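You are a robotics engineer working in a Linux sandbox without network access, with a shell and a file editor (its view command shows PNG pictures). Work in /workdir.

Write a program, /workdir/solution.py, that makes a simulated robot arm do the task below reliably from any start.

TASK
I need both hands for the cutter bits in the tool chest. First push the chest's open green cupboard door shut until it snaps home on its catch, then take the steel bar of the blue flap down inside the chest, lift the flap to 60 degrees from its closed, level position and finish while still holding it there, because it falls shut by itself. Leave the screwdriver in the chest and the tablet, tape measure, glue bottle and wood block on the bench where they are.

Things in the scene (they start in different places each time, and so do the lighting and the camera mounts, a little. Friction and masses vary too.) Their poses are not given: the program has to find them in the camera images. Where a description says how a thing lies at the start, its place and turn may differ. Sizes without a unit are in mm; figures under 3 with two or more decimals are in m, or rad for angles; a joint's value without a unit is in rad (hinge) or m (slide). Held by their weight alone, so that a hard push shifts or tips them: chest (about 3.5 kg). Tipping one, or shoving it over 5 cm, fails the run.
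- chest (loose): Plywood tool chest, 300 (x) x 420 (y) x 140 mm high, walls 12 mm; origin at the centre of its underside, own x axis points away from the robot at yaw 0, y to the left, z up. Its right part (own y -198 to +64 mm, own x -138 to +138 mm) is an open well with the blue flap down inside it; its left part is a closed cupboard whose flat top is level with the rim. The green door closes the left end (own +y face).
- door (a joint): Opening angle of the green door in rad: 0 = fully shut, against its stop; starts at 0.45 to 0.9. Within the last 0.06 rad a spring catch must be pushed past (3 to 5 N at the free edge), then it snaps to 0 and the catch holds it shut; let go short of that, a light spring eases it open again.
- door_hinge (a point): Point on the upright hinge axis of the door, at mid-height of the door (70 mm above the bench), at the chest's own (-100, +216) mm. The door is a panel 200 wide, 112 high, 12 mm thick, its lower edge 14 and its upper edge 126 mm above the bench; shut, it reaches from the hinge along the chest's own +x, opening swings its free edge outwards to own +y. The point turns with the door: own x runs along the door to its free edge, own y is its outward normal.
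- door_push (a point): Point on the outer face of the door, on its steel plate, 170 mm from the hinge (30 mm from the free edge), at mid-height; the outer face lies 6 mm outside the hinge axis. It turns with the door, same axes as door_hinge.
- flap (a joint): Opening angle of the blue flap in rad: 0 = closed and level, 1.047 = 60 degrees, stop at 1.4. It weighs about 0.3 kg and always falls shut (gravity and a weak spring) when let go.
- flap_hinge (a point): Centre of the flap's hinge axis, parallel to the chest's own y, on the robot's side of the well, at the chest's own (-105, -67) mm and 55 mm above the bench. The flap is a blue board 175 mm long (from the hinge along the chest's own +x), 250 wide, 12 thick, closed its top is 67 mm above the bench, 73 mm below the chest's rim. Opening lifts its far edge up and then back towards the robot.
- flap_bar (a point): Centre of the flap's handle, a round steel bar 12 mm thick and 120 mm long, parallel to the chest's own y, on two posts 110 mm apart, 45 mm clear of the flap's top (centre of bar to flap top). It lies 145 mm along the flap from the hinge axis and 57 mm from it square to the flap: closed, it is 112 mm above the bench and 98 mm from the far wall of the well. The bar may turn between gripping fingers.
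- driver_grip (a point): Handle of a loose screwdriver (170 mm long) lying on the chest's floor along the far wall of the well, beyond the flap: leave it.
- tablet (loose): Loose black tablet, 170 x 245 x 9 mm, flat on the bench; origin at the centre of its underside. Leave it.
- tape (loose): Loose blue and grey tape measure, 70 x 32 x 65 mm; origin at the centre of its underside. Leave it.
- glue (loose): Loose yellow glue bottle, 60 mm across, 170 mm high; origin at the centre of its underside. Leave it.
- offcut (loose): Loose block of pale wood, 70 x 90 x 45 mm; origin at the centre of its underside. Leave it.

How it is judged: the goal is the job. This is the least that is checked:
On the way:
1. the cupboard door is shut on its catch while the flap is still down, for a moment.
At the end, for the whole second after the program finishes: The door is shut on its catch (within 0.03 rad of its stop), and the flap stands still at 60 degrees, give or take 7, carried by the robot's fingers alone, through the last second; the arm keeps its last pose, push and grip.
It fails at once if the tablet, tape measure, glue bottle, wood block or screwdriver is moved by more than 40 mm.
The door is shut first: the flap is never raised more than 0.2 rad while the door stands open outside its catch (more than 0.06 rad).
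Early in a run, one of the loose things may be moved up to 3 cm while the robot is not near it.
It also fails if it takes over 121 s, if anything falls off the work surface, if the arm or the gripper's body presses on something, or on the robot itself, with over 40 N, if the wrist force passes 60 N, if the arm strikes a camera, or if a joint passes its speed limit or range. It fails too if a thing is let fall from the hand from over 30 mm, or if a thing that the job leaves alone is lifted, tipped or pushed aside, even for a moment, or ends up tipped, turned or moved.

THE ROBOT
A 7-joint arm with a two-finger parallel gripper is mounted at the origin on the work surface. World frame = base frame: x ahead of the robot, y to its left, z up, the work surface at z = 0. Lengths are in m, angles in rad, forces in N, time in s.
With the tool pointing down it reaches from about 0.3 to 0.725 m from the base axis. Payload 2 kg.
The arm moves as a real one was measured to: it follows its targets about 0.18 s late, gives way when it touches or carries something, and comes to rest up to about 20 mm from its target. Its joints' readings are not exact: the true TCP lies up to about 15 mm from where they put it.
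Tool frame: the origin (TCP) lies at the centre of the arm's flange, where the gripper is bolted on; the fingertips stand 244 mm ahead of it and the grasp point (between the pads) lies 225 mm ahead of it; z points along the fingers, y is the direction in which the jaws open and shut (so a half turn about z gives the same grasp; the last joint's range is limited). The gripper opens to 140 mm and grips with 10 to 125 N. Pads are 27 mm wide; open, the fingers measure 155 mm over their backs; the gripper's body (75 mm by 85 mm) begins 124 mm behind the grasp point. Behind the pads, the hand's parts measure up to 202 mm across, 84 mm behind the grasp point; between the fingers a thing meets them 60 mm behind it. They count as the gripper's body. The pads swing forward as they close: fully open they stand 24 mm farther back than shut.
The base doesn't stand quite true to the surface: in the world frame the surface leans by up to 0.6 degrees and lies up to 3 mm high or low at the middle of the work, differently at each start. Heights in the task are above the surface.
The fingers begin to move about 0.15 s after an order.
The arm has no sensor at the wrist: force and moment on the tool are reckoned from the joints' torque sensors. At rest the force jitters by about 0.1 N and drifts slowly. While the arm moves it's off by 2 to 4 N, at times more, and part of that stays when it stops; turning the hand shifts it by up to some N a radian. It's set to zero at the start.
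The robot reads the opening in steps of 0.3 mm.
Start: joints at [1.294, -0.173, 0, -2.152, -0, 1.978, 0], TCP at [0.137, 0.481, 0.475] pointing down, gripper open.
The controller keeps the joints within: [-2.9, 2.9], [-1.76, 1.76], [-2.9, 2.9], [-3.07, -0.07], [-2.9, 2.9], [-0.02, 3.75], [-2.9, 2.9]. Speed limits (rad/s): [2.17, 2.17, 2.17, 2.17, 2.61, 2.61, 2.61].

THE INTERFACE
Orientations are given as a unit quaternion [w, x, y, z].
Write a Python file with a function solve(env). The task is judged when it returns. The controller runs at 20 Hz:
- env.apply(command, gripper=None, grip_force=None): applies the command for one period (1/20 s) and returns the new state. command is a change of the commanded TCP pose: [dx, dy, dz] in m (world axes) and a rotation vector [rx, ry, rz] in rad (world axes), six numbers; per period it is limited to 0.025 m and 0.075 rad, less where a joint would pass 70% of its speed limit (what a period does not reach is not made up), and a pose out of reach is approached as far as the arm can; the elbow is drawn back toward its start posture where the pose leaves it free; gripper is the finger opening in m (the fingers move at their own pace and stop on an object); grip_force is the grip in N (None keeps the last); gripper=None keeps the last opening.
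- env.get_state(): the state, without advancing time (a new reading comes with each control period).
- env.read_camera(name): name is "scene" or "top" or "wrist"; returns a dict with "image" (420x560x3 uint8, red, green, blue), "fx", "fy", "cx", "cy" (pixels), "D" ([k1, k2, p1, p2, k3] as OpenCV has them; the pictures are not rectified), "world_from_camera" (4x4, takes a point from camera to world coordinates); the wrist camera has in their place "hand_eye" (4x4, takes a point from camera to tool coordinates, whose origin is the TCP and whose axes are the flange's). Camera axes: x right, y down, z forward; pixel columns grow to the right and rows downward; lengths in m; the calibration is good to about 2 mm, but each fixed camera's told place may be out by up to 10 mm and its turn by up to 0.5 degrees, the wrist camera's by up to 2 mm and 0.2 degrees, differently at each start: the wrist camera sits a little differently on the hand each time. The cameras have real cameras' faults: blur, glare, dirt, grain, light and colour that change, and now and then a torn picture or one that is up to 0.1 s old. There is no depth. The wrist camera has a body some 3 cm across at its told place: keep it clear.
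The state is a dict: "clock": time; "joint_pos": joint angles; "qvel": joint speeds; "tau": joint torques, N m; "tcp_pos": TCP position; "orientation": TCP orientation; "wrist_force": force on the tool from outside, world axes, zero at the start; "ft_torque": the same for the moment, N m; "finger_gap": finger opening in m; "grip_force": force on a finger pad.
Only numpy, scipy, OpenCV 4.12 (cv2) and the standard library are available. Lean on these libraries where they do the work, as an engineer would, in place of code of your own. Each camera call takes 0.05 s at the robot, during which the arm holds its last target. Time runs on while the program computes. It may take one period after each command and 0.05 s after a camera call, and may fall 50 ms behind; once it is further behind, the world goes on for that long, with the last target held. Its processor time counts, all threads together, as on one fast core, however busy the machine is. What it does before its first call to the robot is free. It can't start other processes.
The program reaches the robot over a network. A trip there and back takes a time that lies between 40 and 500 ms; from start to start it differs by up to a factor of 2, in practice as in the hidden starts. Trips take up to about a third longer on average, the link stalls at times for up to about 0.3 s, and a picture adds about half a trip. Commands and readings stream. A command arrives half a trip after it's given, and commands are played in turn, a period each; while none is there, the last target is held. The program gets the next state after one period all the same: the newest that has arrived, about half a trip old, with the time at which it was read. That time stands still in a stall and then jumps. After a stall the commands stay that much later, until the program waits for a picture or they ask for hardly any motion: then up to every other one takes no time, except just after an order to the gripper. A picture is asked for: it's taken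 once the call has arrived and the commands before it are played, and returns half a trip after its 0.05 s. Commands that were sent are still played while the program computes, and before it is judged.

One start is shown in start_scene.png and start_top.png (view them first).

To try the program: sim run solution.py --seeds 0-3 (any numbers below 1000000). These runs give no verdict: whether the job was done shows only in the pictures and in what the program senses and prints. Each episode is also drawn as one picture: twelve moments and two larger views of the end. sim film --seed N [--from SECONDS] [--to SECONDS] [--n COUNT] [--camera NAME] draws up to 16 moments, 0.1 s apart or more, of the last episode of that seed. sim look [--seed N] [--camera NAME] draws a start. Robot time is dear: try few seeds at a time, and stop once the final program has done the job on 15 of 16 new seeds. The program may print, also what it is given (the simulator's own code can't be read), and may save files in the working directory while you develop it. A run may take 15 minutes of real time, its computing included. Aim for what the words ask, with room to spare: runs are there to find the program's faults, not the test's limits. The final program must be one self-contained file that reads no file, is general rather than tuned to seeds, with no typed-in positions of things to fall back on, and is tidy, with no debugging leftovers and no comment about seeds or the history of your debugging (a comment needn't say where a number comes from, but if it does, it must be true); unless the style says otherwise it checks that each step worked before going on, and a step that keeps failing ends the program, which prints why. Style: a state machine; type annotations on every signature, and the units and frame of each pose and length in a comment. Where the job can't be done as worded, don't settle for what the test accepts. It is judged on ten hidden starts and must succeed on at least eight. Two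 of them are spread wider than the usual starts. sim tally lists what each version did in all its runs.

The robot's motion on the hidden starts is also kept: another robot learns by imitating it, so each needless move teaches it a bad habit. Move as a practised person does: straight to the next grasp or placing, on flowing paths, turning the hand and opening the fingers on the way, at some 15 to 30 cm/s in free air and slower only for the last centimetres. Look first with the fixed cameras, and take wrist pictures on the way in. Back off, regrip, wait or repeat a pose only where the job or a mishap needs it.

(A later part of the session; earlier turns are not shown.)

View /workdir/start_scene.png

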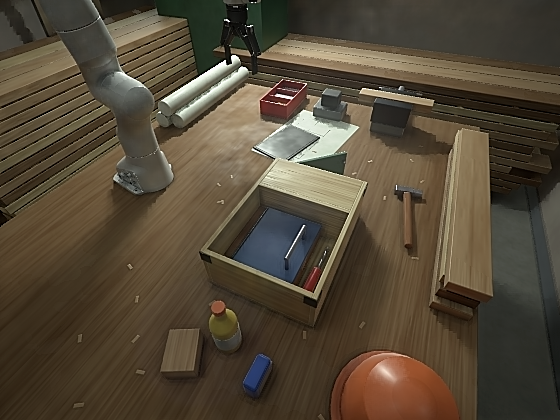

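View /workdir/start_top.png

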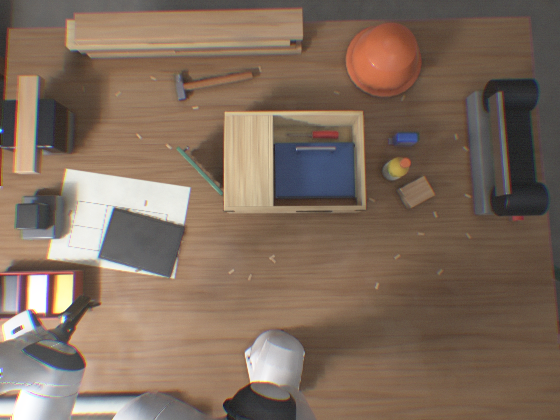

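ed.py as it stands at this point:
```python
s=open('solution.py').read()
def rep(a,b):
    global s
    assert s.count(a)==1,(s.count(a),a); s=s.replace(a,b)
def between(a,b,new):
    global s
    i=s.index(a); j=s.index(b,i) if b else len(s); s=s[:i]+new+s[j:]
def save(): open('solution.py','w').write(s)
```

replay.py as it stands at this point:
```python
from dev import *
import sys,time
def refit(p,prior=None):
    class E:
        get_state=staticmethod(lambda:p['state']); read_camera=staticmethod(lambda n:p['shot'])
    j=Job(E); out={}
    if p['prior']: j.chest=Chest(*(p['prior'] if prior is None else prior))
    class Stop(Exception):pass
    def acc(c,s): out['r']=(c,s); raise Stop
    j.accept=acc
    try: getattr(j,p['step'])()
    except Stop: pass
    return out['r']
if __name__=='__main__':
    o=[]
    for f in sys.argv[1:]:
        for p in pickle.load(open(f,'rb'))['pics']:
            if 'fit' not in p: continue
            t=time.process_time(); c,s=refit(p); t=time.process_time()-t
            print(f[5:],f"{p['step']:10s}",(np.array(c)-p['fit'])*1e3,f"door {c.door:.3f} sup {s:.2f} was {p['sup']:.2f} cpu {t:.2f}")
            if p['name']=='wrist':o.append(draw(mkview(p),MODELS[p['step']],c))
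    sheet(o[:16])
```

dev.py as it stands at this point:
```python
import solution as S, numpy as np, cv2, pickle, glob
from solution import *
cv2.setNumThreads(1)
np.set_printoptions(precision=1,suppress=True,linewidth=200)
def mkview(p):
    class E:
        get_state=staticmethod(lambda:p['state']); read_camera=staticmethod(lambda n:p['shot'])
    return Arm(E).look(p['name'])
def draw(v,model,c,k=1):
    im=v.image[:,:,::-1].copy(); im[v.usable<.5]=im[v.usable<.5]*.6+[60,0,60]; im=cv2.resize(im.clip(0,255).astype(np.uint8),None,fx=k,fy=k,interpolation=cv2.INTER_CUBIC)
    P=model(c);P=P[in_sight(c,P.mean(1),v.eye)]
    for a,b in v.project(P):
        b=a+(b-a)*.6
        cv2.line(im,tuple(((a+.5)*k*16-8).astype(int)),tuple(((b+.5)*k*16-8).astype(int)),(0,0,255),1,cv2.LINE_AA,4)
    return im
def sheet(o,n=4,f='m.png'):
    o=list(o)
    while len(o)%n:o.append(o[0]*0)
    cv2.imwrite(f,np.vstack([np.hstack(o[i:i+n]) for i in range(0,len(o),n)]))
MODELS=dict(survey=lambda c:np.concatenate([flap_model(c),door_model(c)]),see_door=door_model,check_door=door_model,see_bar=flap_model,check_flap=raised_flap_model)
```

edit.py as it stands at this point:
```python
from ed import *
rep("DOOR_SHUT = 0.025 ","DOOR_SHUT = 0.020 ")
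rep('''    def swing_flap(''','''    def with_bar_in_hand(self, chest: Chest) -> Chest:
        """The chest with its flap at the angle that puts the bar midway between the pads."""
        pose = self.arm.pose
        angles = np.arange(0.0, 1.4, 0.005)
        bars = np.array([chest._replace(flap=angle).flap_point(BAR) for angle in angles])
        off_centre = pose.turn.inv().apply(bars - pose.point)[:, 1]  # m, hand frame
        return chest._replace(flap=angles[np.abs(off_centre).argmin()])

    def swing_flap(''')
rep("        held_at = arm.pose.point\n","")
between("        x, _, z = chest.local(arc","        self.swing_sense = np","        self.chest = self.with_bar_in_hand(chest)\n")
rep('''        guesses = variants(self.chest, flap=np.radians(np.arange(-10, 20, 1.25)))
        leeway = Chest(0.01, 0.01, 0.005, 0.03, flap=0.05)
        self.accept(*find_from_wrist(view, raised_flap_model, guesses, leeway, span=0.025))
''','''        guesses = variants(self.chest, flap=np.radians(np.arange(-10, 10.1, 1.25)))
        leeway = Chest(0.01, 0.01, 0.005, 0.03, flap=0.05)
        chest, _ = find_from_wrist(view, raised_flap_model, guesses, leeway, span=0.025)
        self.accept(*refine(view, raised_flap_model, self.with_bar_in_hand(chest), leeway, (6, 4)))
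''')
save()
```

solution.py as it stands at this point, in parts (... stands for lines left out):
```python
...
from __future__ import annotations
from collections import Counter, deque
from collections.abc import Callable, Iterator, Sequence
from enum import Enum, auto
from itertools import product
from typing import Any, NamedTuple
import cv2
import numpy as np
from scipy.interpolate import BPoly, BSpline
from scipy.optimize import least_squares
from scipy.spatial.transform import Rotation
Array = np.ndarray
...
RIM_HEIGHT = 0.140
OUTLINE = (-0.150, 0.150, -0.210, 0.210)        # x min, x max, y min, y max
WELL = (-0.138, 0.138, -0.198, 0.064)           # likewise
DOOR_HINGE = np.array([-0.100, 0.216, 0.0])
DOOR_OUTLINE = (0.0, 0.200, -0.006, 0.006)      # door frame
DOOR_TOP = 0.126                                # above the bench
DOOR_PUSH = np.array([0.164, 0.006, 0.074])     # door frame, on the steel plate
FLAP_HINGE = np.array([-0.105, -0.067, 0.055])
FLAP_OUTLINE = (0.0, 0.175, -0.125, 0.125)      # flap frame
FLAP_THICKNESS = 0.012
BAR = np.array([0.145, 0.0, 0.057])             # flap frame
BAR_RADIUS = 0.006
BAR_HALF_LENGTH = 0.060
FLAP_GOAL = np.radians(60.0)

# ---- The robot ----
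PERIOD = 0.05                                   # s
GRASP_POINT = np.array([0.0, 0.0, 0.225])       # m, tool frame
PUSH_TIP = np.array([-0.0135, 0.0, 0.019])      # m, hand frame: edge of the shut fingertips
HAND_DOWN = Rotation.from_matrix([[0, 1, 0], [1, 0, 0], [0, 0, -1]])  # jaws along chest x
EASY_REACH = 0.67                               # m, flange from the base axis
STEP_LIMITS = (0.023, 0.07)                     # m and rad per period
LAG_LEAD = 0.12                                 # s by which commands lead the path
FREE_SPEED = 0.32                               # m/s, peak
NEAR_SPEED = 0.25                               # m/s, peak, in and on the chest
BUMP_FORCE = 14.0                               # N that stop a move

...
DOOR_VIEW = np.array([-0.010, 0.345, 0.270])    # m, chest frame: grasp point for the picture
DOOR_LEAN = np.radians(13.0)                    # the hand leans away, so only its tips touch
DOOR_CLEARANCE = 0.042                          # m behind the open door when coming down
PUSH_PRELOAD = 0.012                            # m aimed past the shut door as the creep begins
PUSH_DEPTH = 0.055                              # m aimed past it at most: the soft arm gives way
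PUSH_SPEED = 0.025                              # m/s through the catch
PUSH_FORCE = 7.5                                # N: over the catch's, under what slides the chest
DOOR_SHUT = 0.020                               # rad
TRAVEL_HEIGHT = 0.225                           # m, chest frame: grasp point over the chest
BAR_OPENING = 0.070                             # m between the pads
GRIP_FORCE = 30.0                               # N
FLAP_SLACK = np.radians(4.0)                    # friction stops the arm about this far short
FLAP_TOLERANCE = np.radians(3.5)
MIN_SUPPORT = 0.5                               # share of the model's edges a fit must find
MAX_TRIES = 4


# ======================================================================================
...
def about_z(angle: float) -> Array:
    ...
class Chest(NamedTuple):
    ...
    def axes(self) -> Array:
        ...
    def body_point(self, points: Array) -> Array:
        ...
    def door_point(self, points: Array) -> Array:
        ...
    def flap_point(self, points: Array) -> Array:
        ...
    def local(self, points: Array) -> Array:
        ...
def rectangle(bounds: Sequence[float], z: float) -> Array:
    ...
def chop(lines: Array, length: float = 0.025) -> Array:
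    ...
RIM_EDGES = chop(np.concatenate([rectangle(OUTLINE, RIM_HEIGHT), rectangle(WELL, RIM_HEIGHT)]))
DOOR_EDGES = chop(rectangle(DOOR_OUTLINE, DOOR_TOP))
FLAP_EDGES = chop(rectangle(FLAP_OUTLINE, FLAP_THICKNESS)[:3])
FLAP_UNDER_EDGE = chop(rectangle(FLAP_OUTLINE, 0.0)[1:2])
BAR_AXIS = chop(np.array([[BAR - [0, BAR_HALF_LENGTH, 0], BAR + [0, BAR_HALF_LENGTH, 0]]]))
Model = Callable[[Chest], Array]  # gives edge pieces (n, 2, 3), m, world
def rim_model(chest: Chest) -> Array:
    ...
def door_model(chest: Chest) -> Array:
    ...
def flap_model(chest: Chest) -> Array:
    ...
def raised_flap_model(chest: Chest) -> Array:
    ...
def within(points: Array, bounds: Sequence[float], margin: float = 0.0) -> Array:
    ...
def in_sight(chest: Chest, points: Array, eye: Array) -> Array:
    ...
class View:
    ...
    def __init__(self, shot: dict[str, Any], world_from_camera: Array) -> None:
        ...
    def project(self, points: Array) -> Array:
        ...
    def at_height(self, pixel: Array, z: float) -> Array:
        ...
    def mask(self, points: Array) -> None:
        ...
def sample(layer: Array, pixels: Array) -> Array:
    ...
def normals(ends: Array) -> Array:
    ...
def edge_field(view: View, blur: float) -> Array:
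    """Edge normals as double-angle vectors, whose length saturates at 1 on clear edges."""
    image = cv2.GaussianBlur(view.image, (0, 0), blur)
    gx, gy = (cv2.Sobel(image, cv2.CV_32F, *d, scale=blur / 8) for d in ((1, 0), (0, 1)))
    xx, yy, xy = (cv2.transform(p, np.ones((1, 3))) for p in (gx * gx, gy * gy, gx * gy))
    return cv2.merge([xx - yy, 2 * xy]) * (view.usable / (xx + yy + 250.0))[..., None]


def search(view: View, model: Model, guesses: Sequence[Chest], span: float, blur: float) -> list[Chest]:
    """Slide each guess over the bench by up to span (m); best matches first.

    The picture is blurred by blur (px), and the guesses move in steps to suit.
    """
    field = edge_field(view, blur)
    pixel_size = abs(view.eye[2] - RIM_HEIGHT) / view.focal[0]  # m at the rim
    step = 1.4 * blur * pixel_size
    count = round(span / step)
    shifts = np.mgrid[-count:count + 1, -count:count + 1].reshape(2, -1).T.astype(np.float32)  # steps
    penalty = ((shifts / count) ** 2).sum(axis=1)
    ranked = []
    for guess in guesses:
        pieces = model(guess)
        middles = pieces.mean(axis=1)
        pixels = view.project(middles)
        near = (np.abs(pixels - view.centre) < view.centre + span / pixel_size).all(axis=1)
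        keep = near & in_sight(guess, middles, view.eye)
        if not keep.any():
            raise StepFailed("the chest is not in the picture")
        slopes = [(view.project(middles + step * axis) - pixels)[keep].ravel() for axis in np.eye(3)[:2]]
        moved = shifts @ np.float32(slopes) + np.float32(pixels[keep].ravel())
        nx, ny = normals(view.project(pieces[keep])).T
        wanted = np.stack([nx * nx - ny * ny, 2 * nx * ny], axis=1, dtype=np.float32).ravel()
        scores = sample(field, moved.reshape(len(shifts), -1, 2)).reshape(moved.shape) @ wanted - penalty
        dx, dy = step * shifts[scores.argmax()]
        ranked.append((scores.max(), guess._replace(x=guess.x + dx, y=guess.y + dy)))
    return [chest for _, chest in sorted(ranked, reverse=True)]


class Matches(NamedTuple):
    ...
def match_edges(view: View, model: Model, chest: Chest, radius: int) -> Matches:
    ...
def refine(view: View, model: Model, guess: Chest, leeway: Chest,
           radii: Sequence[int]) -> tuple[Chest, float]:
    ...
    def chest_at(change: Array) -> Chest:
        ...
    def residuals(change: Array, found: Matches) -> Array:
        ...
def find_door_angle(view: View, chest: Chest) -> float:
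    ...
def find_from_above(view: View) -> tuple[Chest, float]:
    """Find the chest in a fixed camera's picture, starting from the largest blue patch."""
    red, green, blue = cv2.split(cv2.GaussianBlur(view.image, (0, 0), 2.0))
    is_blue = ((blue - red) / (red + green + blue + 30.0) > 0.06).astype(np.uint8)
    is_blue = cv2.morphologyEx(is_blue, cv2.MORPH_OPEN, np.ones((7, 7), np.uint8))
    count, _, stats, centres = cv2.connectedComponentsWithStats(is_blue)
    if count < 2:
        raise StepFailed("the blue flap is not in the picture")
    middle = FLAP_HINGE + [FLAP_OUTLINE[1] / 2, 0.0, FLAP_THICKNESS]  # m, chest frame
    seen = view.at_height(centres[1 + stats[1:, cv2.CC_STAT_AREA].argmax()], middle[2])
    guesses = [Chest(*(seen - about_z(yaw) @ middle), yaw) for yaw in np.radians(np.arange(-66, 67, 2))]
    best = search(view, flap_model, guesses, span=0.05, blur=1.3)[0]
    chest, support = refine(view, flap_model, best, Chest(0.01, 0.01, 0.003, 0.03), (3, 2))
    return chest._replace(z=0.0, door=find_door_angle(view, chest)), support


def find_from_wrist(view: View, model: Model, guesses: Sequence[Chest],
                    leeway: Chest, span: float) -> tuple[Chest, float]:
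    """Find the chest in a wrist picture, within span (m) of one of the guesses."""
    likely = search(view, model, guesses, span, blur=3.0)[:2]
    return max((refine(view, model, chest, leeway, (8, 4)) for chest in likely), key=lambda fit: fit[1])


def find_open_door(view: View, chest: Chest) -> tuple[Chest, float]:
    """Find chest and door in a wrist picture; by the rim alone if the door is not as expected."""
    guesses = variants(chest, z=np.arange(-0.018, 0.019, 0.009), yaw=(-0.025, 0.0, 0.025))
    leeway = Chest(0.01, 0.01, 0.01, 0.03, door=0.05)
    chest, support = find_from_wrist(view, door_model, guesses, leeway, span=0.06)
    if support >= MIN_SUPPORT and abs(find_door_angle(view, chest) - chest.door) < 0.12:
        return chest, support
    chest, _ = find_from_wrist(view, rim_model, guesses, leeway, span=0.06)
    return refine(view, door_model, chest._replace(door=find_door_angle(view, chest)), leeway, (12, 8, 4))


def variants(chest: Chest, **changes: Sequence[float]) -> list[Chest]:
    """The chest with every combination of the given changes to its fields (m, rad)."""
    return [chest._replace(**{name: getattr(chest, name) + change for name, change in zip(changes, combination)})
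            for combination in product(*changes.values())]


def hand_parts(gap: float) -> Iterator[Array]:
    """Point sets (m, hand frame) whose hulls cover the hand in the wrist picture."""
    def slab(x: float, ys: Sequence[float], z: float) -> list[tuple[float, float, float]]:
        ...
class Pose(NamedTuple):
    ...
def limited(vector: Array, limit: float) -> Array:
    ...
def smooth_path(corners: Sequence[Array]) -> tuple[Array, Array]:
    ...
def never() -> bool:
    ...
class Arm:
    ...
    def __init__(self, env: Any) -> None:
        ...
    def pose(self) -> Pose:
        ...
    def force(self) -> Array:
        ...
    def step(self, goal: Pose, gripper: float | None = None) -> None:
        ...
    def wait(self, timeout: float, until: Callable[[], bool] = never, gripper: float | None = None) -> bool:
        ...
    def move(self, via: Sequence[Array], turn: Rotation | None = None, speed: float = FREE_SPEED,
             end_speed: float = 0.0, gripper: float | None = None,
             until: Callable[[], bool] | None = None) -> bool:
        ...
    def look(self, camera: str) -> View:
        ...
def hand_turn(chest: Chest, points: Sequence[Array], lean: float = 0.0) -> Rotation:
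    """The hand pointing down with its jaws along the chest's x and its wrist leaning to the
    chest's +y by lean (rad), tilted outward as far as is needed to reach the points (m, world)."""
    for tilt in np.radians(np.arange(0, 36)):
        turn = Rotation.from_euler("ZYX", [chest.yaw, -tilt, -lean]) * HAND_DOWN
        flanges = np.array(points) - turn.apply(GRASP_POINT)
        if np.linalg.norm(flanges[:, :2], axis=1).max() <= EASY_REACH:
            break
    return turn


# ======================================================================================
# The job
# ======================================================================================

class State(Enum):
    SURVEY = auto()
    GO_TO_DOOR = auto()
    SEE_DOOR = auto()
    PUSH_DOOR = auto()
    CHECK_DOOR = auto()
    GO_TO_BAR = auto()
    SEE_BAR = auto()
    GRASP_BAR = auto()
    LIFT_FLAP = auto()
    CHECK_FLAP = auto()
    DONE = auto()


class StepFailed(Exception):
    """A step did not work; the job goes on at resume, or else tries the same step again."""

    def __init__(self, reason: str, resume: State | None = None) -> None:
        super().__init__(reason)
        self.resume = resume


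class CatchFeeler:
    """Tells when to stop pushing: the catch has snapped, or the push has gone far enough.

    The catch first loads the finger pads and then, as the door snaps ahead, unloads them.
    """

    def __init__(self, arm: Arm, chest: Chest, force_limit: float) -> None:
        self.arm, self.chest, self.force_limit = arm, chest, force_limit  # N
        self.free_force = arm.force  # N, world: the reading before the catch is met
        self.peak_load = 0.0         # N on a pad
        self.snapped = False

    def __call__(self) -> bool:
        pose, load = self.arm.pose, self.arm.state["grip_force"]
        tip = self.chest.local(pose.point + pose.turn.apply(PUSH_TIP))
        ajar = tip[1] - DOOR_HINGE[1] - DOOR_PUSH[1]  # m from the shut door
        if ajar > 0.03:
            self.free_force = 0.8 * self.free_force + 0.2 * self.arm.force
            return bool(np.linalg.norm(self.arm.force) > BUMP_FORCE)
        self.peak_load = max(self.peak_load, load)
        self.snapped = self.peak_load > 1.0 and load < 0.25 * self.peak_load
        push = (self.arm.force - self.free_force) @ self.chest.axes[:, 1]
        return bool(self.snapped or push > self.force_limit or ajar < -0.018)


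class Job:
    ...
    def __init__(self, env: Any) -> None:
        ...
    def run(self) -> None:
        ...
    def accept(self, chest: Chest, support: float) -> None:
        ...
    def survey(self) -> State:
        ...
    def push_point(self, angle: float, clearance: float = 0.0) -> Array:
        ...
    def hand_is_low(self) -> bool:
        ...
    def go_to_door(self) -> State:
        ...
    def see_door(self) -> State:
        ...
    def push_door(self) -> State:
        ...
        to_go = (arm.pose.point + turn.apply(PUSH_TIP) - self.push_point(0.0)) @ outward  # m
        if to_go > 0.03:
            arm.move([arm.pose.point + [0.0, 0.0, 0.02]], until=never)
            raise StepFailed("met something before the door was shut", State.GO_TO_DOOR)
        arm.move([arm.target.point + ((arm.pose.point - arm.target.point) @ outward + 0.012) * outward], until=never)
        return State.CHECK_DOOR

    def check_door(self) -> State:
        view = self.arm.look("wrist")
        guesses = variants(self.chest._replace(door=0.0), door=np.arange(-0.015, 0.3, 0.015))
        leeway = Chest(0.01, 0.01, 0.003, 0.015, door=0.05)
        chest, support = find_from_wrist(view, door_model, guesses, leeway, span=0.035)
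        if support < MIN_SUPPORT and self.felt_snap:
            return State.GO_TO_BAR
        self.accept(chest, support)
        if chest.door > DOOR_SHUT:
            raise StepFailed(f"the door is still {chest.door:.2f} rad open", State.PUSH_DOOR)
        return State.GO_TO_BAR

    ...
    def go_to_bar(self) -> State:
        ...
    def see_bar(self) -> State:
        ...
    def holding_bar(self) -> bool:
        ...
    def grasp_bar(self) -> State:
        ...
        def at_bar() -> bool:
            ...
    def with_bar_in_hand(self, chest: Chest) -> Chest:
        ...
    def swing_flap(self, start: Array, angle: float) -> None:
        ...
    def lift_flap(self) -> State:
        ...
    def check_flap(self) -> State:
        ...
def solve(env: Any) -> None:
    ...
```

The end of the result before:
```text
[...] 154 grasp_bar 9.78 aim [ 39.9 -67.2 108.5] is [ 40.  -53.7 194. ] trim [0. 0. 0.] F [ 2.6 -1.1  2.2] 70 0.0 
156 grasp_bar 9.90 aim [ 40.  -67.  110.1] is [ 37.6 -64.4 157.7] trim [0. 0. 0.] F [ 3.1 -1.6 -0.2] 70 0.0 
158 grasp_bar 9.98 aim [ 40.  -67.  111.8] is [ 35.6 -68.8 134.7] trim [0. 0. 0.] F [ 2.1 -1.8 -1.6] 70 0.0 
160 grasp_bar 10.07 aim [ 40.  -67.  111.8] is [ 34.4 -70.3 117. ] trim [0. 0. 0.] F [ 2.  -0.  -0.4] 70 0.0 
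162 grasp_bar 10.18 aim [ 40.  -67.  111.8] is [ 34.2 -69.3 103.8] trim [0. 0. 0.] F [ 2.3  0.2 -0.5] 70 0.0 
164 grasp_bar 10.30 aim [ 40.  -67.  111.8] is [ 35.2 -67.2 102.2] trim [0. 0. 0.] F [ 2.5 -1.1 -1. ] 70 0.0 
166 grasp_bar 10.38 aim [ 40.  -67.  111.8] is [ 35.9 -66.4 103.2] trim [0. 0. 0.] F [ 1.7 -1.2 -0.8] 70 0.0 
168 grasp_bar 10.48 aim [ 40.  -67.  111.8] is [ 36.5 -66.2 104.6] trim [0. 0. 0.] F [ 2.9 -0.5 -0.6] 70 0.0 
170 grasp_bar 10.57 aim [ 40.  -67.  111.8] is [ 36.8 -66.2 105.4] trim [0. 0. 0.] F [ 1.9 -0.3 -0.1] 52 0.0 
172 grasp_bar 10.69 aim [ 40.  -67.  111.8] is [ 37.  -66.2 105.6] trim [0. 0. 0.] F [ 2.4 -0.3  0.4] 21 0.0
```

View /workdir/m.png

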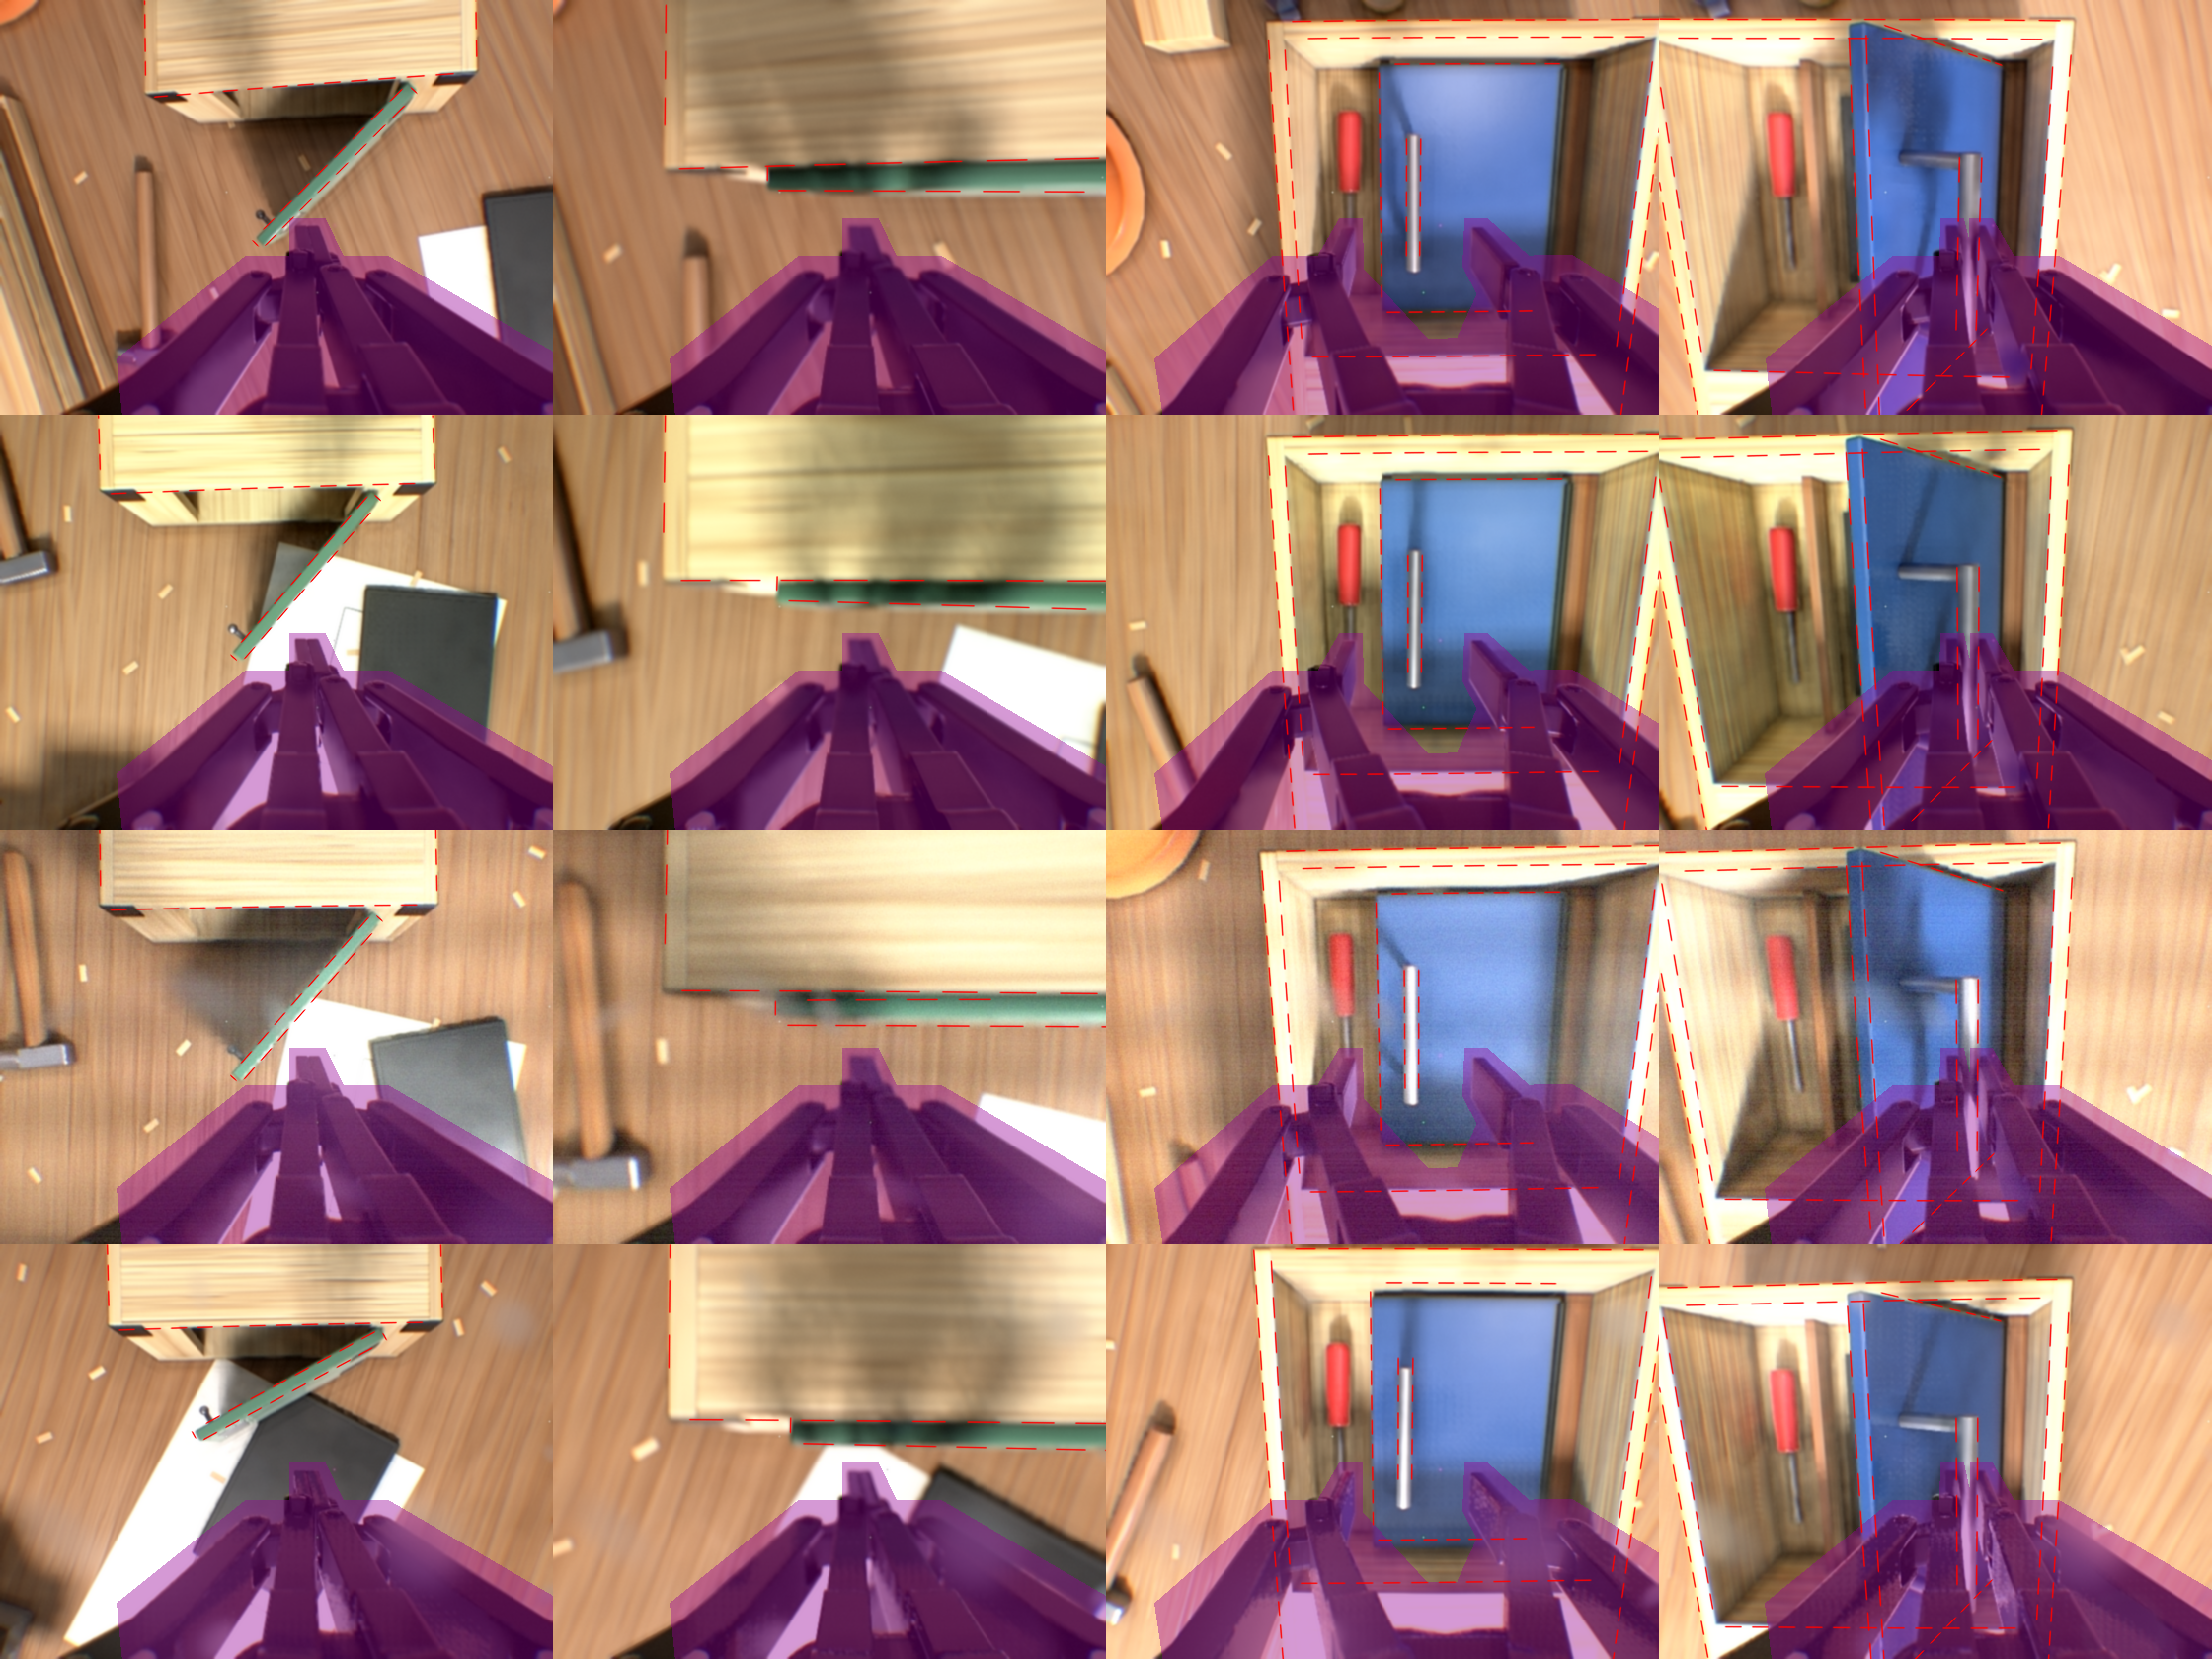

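```bash
cd /workdir; cat > edit.py <<'E'
from ed import *
rep("DOOR_SHUT = 0.020                               # rad","SNAP_TRAVEL = 0.005                             # m: half of the catch's travel at the plate\nDOOR_SHUT = 0.035                               # rad: let go, the door is at 0 or beyond 0.06")
rep("FLAP_SLACK = np.radians(4.0) ","FLAP_SLACK = np.radians(5.0) ")
rep("    The catch first loads the finger pads and then, as the door snaps ahead, unloads them.","    The catch loads the finger pads and stalls the hand, which jumps ahead when it gives.")
rep("        self.peak_load = 0.0         # N on a pad\n","        self.loads = deque([0.0], maxlen=2)  # N on a pad\n        self.met_at = -np.inf  # m from the shut door\n")
rep("self.free_force = arm.force  #","self.free_force = arm.force  #")
rep('''        pose, load = self.arm.pose, self.arm.state["grip_force"]\n''','''        pose = self.arm.pose\n''')
between("        self.peak_load = max","        push = (self",'''        self.loads.append(self.arm.state["grip_force"])
        if min(self.loads) > 0.8:
            self.met_at = max(self.met_at, ajar)
        self.snapped = ajar < self.met_at - SNAP_TRAVEL
''')
save()
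E
python3 edit.py
cat > stress.py <<'E'
from replay import *
rng=np.random.default_rng(0)
from collections import defaultdict
res=defaultdict(list)
for f in sorted(glob.glob('data/r_*'))[int(sys.argv[1]):]:
    for p in pickle.load(open(f,'rb'))['pics']:
        if p['step'] not in('see_door','see_bar','check_door') or 'fit' not in p: continue
        ref,_=refit(p)
        for k in range(4):
            pr=np.array(p['prior']); a=rng.uniform(0,6.28); pr[:2]+=.03*np.array([np.cos(a),np.sin(a)]); kind=p['step']
            if p['step']=='see_door':
                pr[3]+=rng.uniform(-.04,.04)
                if k>=2: pr[4]=rng.uniform(.2,1.2); kind+='_wrongdoor'
            c,s=refit(p,pr); e=(np.array(c)-ref)*1e3
            bad=np.abs(e[:3]).max()>6 or abs(e[4])>40
            res[kind].append(bad)
            if bad: print(f,kind,e,round(s,2),(pr-ref)[:2]*1e3)
print({k:(int(sum(v)),len(v)) for k,v in res.items()})
E
python3 stress.py 0
cat > reach.py <<'E'
from dev import *
def stretch(point,turn):
    z=turn.apply([0,0,1]); w=point-z*(.225+.107)-[0,0,.333]; return np.linalg.norm(w)-.088
for x,y,yaw,th in [(.55,-.026,-20.6,.67),(.59,-.06,-16,.84),(.60,0,-22,.5),(.60,.08,-22,.6),(.63,0,-30,.6),(.63,.1,-30,.6),(.63,-.15,-32,.6),(.64,.1,0,.5),(.47,.12,32,1.0),(.47,-.17,32,.4)]:
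    c=Chest(x,y,0,np.radians(yaw),th); pp=lambda a,cl=0:c._replace(door=a).door_point(DOOR_PUSH+[0,cl,0])
    tips=[pp(th,.042)+[0,0,.11],pp(th,.042)]+[pp(a) for a in np.linspace(th,0,4)]
    t=hand_turn(c,tips,DOOR_LEAN); v=c.body_point(DOOR_VIEW); tv=hand_turn(c,[v],DOOR_LEAN); b=c.flap_point(BAR)+[0,0,.113]; tb=hand_turn(c,[b])
    ang=lambda t:round(np.degrees(np.arccos(-t.apply([0,0,1])[2])))
    print(x,y,yaw,th,'r %.2f'%max(np.hypot(*p[:2]) for p in tips),'push',ang(t),'%.3f'%max(stretch(p-t.apply(PUSH_TIP),t) for p in tips),'view',ang(tv),'%.3f'%stretch(v,tv),'bar',ang(tb),'%.3f'%stretch(b,tb))
E
python3 reach.py
```

```text
data/r_17656_6251.pkl see_door_wrongdoor [  6.1  -3.6 -10.8   0.3  96.9   0. ] 0.72 [-3.9 -4.2]
data/r_17658_6252.pkl see_door [ -4.2  -4.5 -11.3  -1.4  -3.3   0. ] 0.91 [29.3 11. ]
data/r_17666_6249.pkl see_door_wrongdoor [ 12.  -11.9 -17.1  -3.9  81.4   0. ] 0.73 [-32.2  -8.1]
data/r_17666_6249.pkl see_door_wrongdoor [ 19.  -18.7 -26.9  -7.8 119.8   0. ] 0.68 [-20.9  30.4]
data/r_17908_9312.pkl see_door [ -6.   -3.5 -15.7  -0.3  -6.2   0. ] 0.91 [-36.   10.7]
data/r_17908_9312.pkl check_door [23.1 -8.4 -1.9 -3.2 21.3  0. ] 0.68 [ 34.2 -17.2]
data/r_17909_9310.pkl see_door_wrongdoor [  -5.1   31.     0.5   -9.6 -128.8    0. ] 0.65 [-45.8  14.7]
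data/r_17909_9311.pkl see_door_wrongdoor [ -0.7   0.6   0.6  -3.1 -68.    0. ] 0.52 [19.3  5.9]
data/r_17910_9314.pkl see_door_wrongdoor [ 10.9  -8.3 -26.6 -15.2 105.7   0. ] 0.64 [-17.8 -26.3]
data/r_17910_9314.pkl check_door [-2.2  0.4  2.6 -2.8 50.1  0. ] 0.55 [-10.5  21.8]
data/r_17937_10635.pkl see_bar [-4.3 11.3  0.2  0.7  0.   0. ] 0.78 [15.1  0.7]
data/r_17937_10635.pkl see_bar [-4.3 11.2  0.1  0.8  0.   0. ] 0.78 [16.1 49. ]
data/r_17940_10632.pkl see_door_wrongdoor [  -4.1   30.7    0.    -8.1 -313.2    0. ] 0.61 [-36.4  17.9]
data/r_17940_10632.pkl see_door_wrongdoor [-10.7  -3.4   0.3 -65.9  65.1   0. ] 0.88 [-30.3  25.2]
data/r_17940_10632.pkl check_door [28.1  2.9 -1.  -9.8  2.7  0. ] 0.56 [ 31.1 -17.5]
{'see_door': (2, 18), 'see_door_wrongdoor': (8, 18), 'check_door': (3, 36), 'see_bar': (2, 36)}
0.55 -0.026 -20.6 0.67 r 0.74 push 37 0.622 view 37 0.616 bar 0 0.527
0.59 -0.06 -16 0.84 r 0.74 push 37 0.598 view 37 0.595 bar 0 0.576
/workdir/reach.py:8: RuntimeWarning: invalid value encountered in arccos
  ang=lambda t:round(np.degrees(np.arccos(-t.apply([0,0,1])[2])))
Traceback (most recent call last):
  File "/workdir/reach.py", line 9, in <module>
    print(x,y,yaw,th,'r %.2f'%max(np.hypot(*p[:2]) for p in tips),'push',ang(t),'%.3f'%max(stretch(p-t.apply(PUSH_TIP),t) for p in tips),'view',ang(tv),'%.3f'%stretch(v,tv),'bar',ang(tb),'%.3f'%stretch(b,tb))
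                                                                                                                                                                                   ~~~^^^^
  File "/workdir/reach.py", line 8, in <lambda>
    ang=lambda t:round(np.degrees(np.arccos(-t.apply([0,0,1])[2])))
                 ~~~~~^^^^^^^^^^^^^^^^^^^^^^^^^^^^^^^^^^^^^^^^^^^^^
ValueError: cannot convert float NaN to integer
```

```bash
cd /workdir; cat > edit.py <<'E'
from ed import *
between("    likely = search(view, model, guesses, span, blur=3.0)","\n\ndef find_open_door",'''    rough = search(view, model, guesses, span, blur=3.5)
    centred = [guess._replace(x=rough.x, y=rough.y) for guess in guesses]
    return refine(view, model, search(view, model, centred, span=0.018, blur=2.2), leeway, (8, 4))
''')
rep("span: float, blur: float) -> list[Chest]:","span: float, blur: float) -> Chest:")
rep("by up to span (m); best matches first.","by up to span (m); gives the best match.")
rep("    return [chest for _, chest in sorted(ranked, reverse=True)]","    return max(ranked)[1]")
rep("blur=1.3)[0]","blur=1.3)")
rep("z=np.arange(-0.018, 0.019, 0.009)","z=np.arange(-0.014, 0.022, 0.007)")
between("    if support >= MIN_SUPPORT and abs(find_door","\n\ndef variants",'''    if support >= MIN_SUPPORT and abs(find_door_angle(view, chest) - chest.door) < 0.05:
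        return chest, support
    other, _ = find_from_wrist(view, rim_model, guesses, leeway, span=0.06)
    guesses = variants(other._replace(door=find_door_angle(view, other)), door=np.arange(-0.1, 0.11, 0.02))
    return max((chest, support), find_from_wrist(view, door_model, guesses, leeway, span=0.01),
               key=lambda fit: fit[1])
''')
rep("by the rim alone if the door is not as expected.","from the rim if the door is not as expected.")
rep("EASY_REACH = 0.67                               # m, flange from the base axis",
"""SHOULDER = np.array([0.0, 0.0, 0.333])          # m, world
WRIST = np.array([0.0, 0.0, -0.332])            # m, hand frame
EASY_REACH = 0.745                              # m from shoulder to wrist, elbow still well bent""")
rep('''np.arange(0, 36)):''','''np.arange(0, 43)):''')
rep('''        flanges = np.array(points) - turn.apply(GRASP_POINT)
        if np.linalg.norm(flanges[:, :2], axis=1).max() <= EASY_REACH:''','''        if np.linalg.norm(np.array(points) + turn.apply(WRIST) - SHOULDER, axis=1).max() <= EASY_REACH:''')
save()
E
python3 edit.py; sed -i 's/np.arccos(-t.apply(\[0,0,1\])\[2\])/np.arccos(min(1,-t.apply([0,0,1])[2]))/' reach.py; sed -i 's/)\[0\]; c,_=/); c,_=/; s/,1\.)\[0\]/,1.)/g' truth.py; python3 reach.py; python3 stress.py 0;  python3 replay.py data/r_*
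```

```text
0.55 -0.026 -20.6 0.67 r 0.74 push 24 0.670 view 26 0.655 bar 0 0.527
0.59 -0.06 -16 0.84 r 0.74 push 20 0.670 view 23 0.656 bar 0 0.576
0.6 0 -22 0.5 r 0.81 push 41 0.669 view 44 0.657 bar 0 0.568
0.6 0.08 -22 0.6 r 0.84 push 44 0.719 view 44 0.711 bar 0 0.564
0.63 0 -30 0.6 r 0.86 push 44 0.741 view 44 0.732 bar 0 0.586
0.63 0.1 -30 0.6 r 0.90 push 44 0.804 view 44 0.794 bar 0 0.582
0.63 -0.15 -32 0.6 r 0.83 push 44 0.677 view 44 0.669 bar 0 0.617
0.64 0.1 0 0.5 r 0.79 push 29 0.665 view 30 0.656 bar 0 0.629
0.47 0.12 32 1.0 r 0.53 push 13 0.478 view 13 0.501 bar 0 0.502
0.47 -0.17 32 0.4 r 0.41 push 13 0.303 view 13 0.309 bar 0 0.531
data/r_17666_6249.pkl see_door_wrongdoor [ 19.3 -19.1 -27.6  -9.9 124.7   0. ] 0.68 [-32.4  -8. ]
data/r_17666_6249.pkl see_door_wrongdoor [ 23.  -22.5 -32.   -6.  406.    0. ] 0.71 [-21.1  30.5]
data/r_17666_6249.pkl check_door [ 52.  -18.7  -3.9 -12.9  -3.6   0. ] 0.48 [35.8 10.3]
data/r_17666_6249.pkl check_door [ 52.  -18.7  -4.  -12.9  -3.7   0. ] 0.48 [ 24.7 -30.8]
data/r_17908_9312.pkl see_door_wrongdoor [   9.7   26.7    0.1   -1.1 -180.     0. ] 0.57 [-3.8 31.2]
data/r_17908_9312.pkl check_door [23.1 -8.5 -2.  -3.2 21.2  0. ] 0.68 [ 34.3 -17.2]
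data/r_17909_9310.pkl see_door_wrongdoor [ -5.4  31.2   0.6 -11.9 423.7   0. ] 0.7 [-38.6 -13.3]
data/r_17909_9310.pkl see_door_wrongdoor [  -5.2   31.1    0.5  -10.7 -128.     0. ] 0.68 [-45.8  14.7]
data/r_17909_9311.pkl check_door [38.2  1.4 -0.7 -0.6 -0.8  0. ] 0.68 [ 31.4 -18.3]
data/r_17910_9314.pkl see_door_wrongdoor [  9.7  -7.1 -23.  -12.4 129.2   0. ] 0.53 [-17.8 -26.3]
data/r_17940_10632.pkl see_door_wrongdoor [-10.2  -3.    0.4 -64.   62.8   0. ] 0.85 [-30.4  25.2]
data/r_17940_10632.pkl check_door [28.2  2.8 -1.5 -8.8  1.9  0. ] 0.56 [ 31.1 -17.5]
{'see_door': (0, 18), 'see_door_wrongdoor': (7, 18), 'check_door': (5, 36), 'see_bar': (0, 36)}
r_17656_6251.pkl survey     [-0.  0.  0.  0.  0.  0.] door 0.690 sup 0.90 was 0.90 cpu 0.14
r_17656_6251.pkl see_door   [-0.  -0.  -0.  -0.1 -0.1  0. ] door 0.692 sup 1.00 was 1.00 cpu 0.09
r_17656_6251.pkl check_door [-0.1  0.   0.  -0.3 -0.1  0. ] door -0.011 sup 1.00 was 1.00 cpu 0.09
r_17656_6251.pkl see_bar    [ 0.  -0.  -0.1 -0.1  0.   0. ] door -0.011 sup 0.93 was 0.96 cpu 0.11
r_17656_6251.pkl check_flap [ -3.6   0.6   4.8  -0.1   0.  -20.6] door -0.011 sup 0.87 was 0.90 cpu 0.12
r_17656_6251.pkl check_flap [ 0.2 -0.1 -0.2 -0.8  0.   0.4] door -0.011 sup 0.94 was 0.96 cpu 0.13
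r_17658_6252.pkl survey     [0. 0. 0. 0. 0. 0.] door 0.750 sup 0.87 was 0.87 cpu 0.13
r_17658_6252.pkl see_door   [-0.2 -0.   0.1 -1.1  0.8  0. ] door 0.744 sup 0.91 was 0.91 cpu 0.09
r_17658_6252.pkl check_door [-19.   -2.1   2.5   3.1   0.5   0. ] door -0.017 sup 0.87 was 0.82 cpu 0.09
r_17658_6252.pkl see_bar    [-0.  -0.1 -0.1  0.2  0.   0. ] door -0.017 sup 0.89 was 0.81 cpu 0.11
r_17658_6252.pkl check_flap [ 0.1 -0.  -0.2 -0.8  0.  -0. ] door -0.017 sup 0.90 was 0.84 cpu 0.12
r_17666_6249.pkl survey     [0. 0. 0. 0. 0. 0.] door 0.670 sup 0.86 was 0.86 cpu 0.13
r_17666_6249.pkl see_door   [ 0.3 -0.2 -0.3  0.8  1.8  0. ] door 0.679 sup 0.75 was 0.72 cpu 0.10
r_17666_6249.pkl check_door [-0.8  0.6  0.4 -2.8 -0.9  0. ] door -0.013 sup 0.82 was 0.82 cpu 0.09
r_17666_6249.pkl see_bar    [-0.1 -0.2 -0.4  0.8  0.   0. ] door -0.012 sup 0.95 was 0.65 cpu 0.11
r_17666_6249.pkl check_flap [-0.1  0.  -0.  -0.   0.  -1.3] door -0.012 sup 0.76 was 0.69 cpu 0.13
r_17666_6249.pkl check_flap [-0.   0.   0.1 -1.2  0.  -1.7] door -0.012 sup 0.77 was 0.65 cpu 0.13
r_17666_6249.pkl check_flap [  0.   -0.1   0.1  -0.2   0.  -19.4] door -0.012 sup 0.84 was 0.71 cpu 0.13
r_17908_9312.pkl survey     [0. 0. 0. 0. 0. 0.] door 0.760 sup 0.81 was 0.81 cpu 0.13
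r_17908_9312.pkl see_door   [-0.1  0.1  0.1 -0.5 -0.7  0. ] door 0.766 sup 0.83 was 0.83 cpu 0.09
r_17908_9312.pkl check_door [-0.1  0.   0.1 -0.   0.1  0. ] door -0.008 sup 0.81 was 0.81 cpu 0.10
r_17908_9312.pkl see_bar    [-0.   0.1  0.   0.4  0.   0. ] door -0.008 sup 0.76 was 0.76 cpu 0.12
r_17908_9312.pkl check_flap [0. 0. 0. 0. 0. 0.] door -0.008 sup 0.89 was 0.89 cpu 0.13
r_17909_9310.pkl survey     [0. 0. 0. 0. 0. 0.] door 0.830 sup 0.90 was 0.90 cpu 0.13
r_17909_9310.pkl see_door   [-0.  -0.  -0.  -0.1  0.1  0. ] door 0.827 sup 0.82 was 0.82 cpu 0.09
r_17909_9310.pkl check_door [ 1.8 -0.1 -2.3  1.1 -2.4  0. ] door -0.021 sup 0.80 was 0.80 cpu 0.09
r_17909_9310.pkl see_bar    [-0.   0.  -0.   0.1  0.   0. ] door -0.019 sup 0.85 was 0.85 cpu 0.11
r_17909_9310.pkl check_flap [ 0.  -0.  -0.  -0.1  0.  -0. ] door -0.019 sup 0.90 was 0.90 cpu 0.12
r_17909_9311.pkl survey     [0. 0. 0. 0. 0. 0.] door 0.450 sup 0.84 was 0.84 cpu 0.13
r_17909_9311.pkl see_door   [ 0.2  0.1  0.2  1.1 -0.9  0. ] door 0.447 sup 0.88 was 0.88 cpu 0.09
r_17909_9311.pkl check_door [ 0.  -0.  -0.   0.1 -0.   0. ] door -0.014 sup 1.00 was 1.00 cpu 0.09
r_17909_9311.pkl see_bar    [-0.   0.  -0.   0.3  0.   0. ] door -0.014 sup 0.83 was 0.84 cpu 0.11
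r_17909_9311.pkl check_flap [-0. -0.  0.  0.  0. -0.] door -0.014 sup 0.91 was 0.91 cpu 0.13
r_17910_9314.pkl survey     [0. 0. 0. 0. 0. 0.] door 0.830 sup 0.85 was 0.85 cpu 0.14
r_17910_9314.pkl see_door   [ 0.  -0.  -0.   0.1 -0.1  0. ] door 0.836 sup 0.88 was 0.88 cpu 0.09
r_17910_9314.pkl check_door [-1.2  0.3  1.3 -2.6 -8.   0. ] door 0.007 sup 0.94 was 0.95 cpu 0.09
r_17910_9314.pkl see_bar    [ 0.  -0.1 -0.  -0.2  0.   0. ] door 0.015 sup 0.81 was 0.81 cpu 0.11
r_17910_9314.pkl check_flap [ 0.  0.  0. -0.  0.  0.] door 0.015 sup 0.90 was 0.90 cpu 0.13
r_17937_10635.pkl survey     [0. 0. 0. 0. 0. 0.] door 0.480 sup 0.84 was 0.84 cpu 0.14
r_17937_10635.pkl see_door   [ 0.   0.   0.   0.2 -0.1  0. ] door 0.474 sup 0.88 was 0.88 cpu 0.09
r_17937_10635.pkl check_door [-0.4 -0.1  0.2 -1.8  0.3  0. ] door -0.013 sup 0.80 was 0.81 cpu 0.10
r_17937_10635.pkl see_bar    [-4.3 11.2  0.1  0.9  0.   0. ] door -0.013 sup 0.78 was 0.86 cpu 0.11
r_17937_10635.pkl check_flap [ -5.3  -0.4   6.7   0.5   0.  -27.7] door -0.013 sup 0.83 was 0.92 cpu 0.13
r_17940_10632.pkl survey     [0. 0. 0. 0. 0. 0.] door 0.800 sup 0.83 was 0.83 cpu 0.13
r_17940_10632.pkl see_door   [ 0. -0. -0.  0.  0.  0.] door 0.792 sup 0.82 was 0.82 cpu 0.09
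r_17940_10632.pkl check_door [-0.  -0.   0.  -0.1  0.2  0. ] door -0.013 sup 0.93 was 0.93 cpu 0.09
r_17940_10632.pkl see_bar    [-0.  -0.  -0.   0.1  0.   0. ] door -0.013 sup 0.83 was 0.83 cpu 0.12
r_17940_10632.pkl check_flap [ 0.  0.  0. -0.  0.  0.] door -0.013 sup 0.91 was 0.91 cpu 0.13
```

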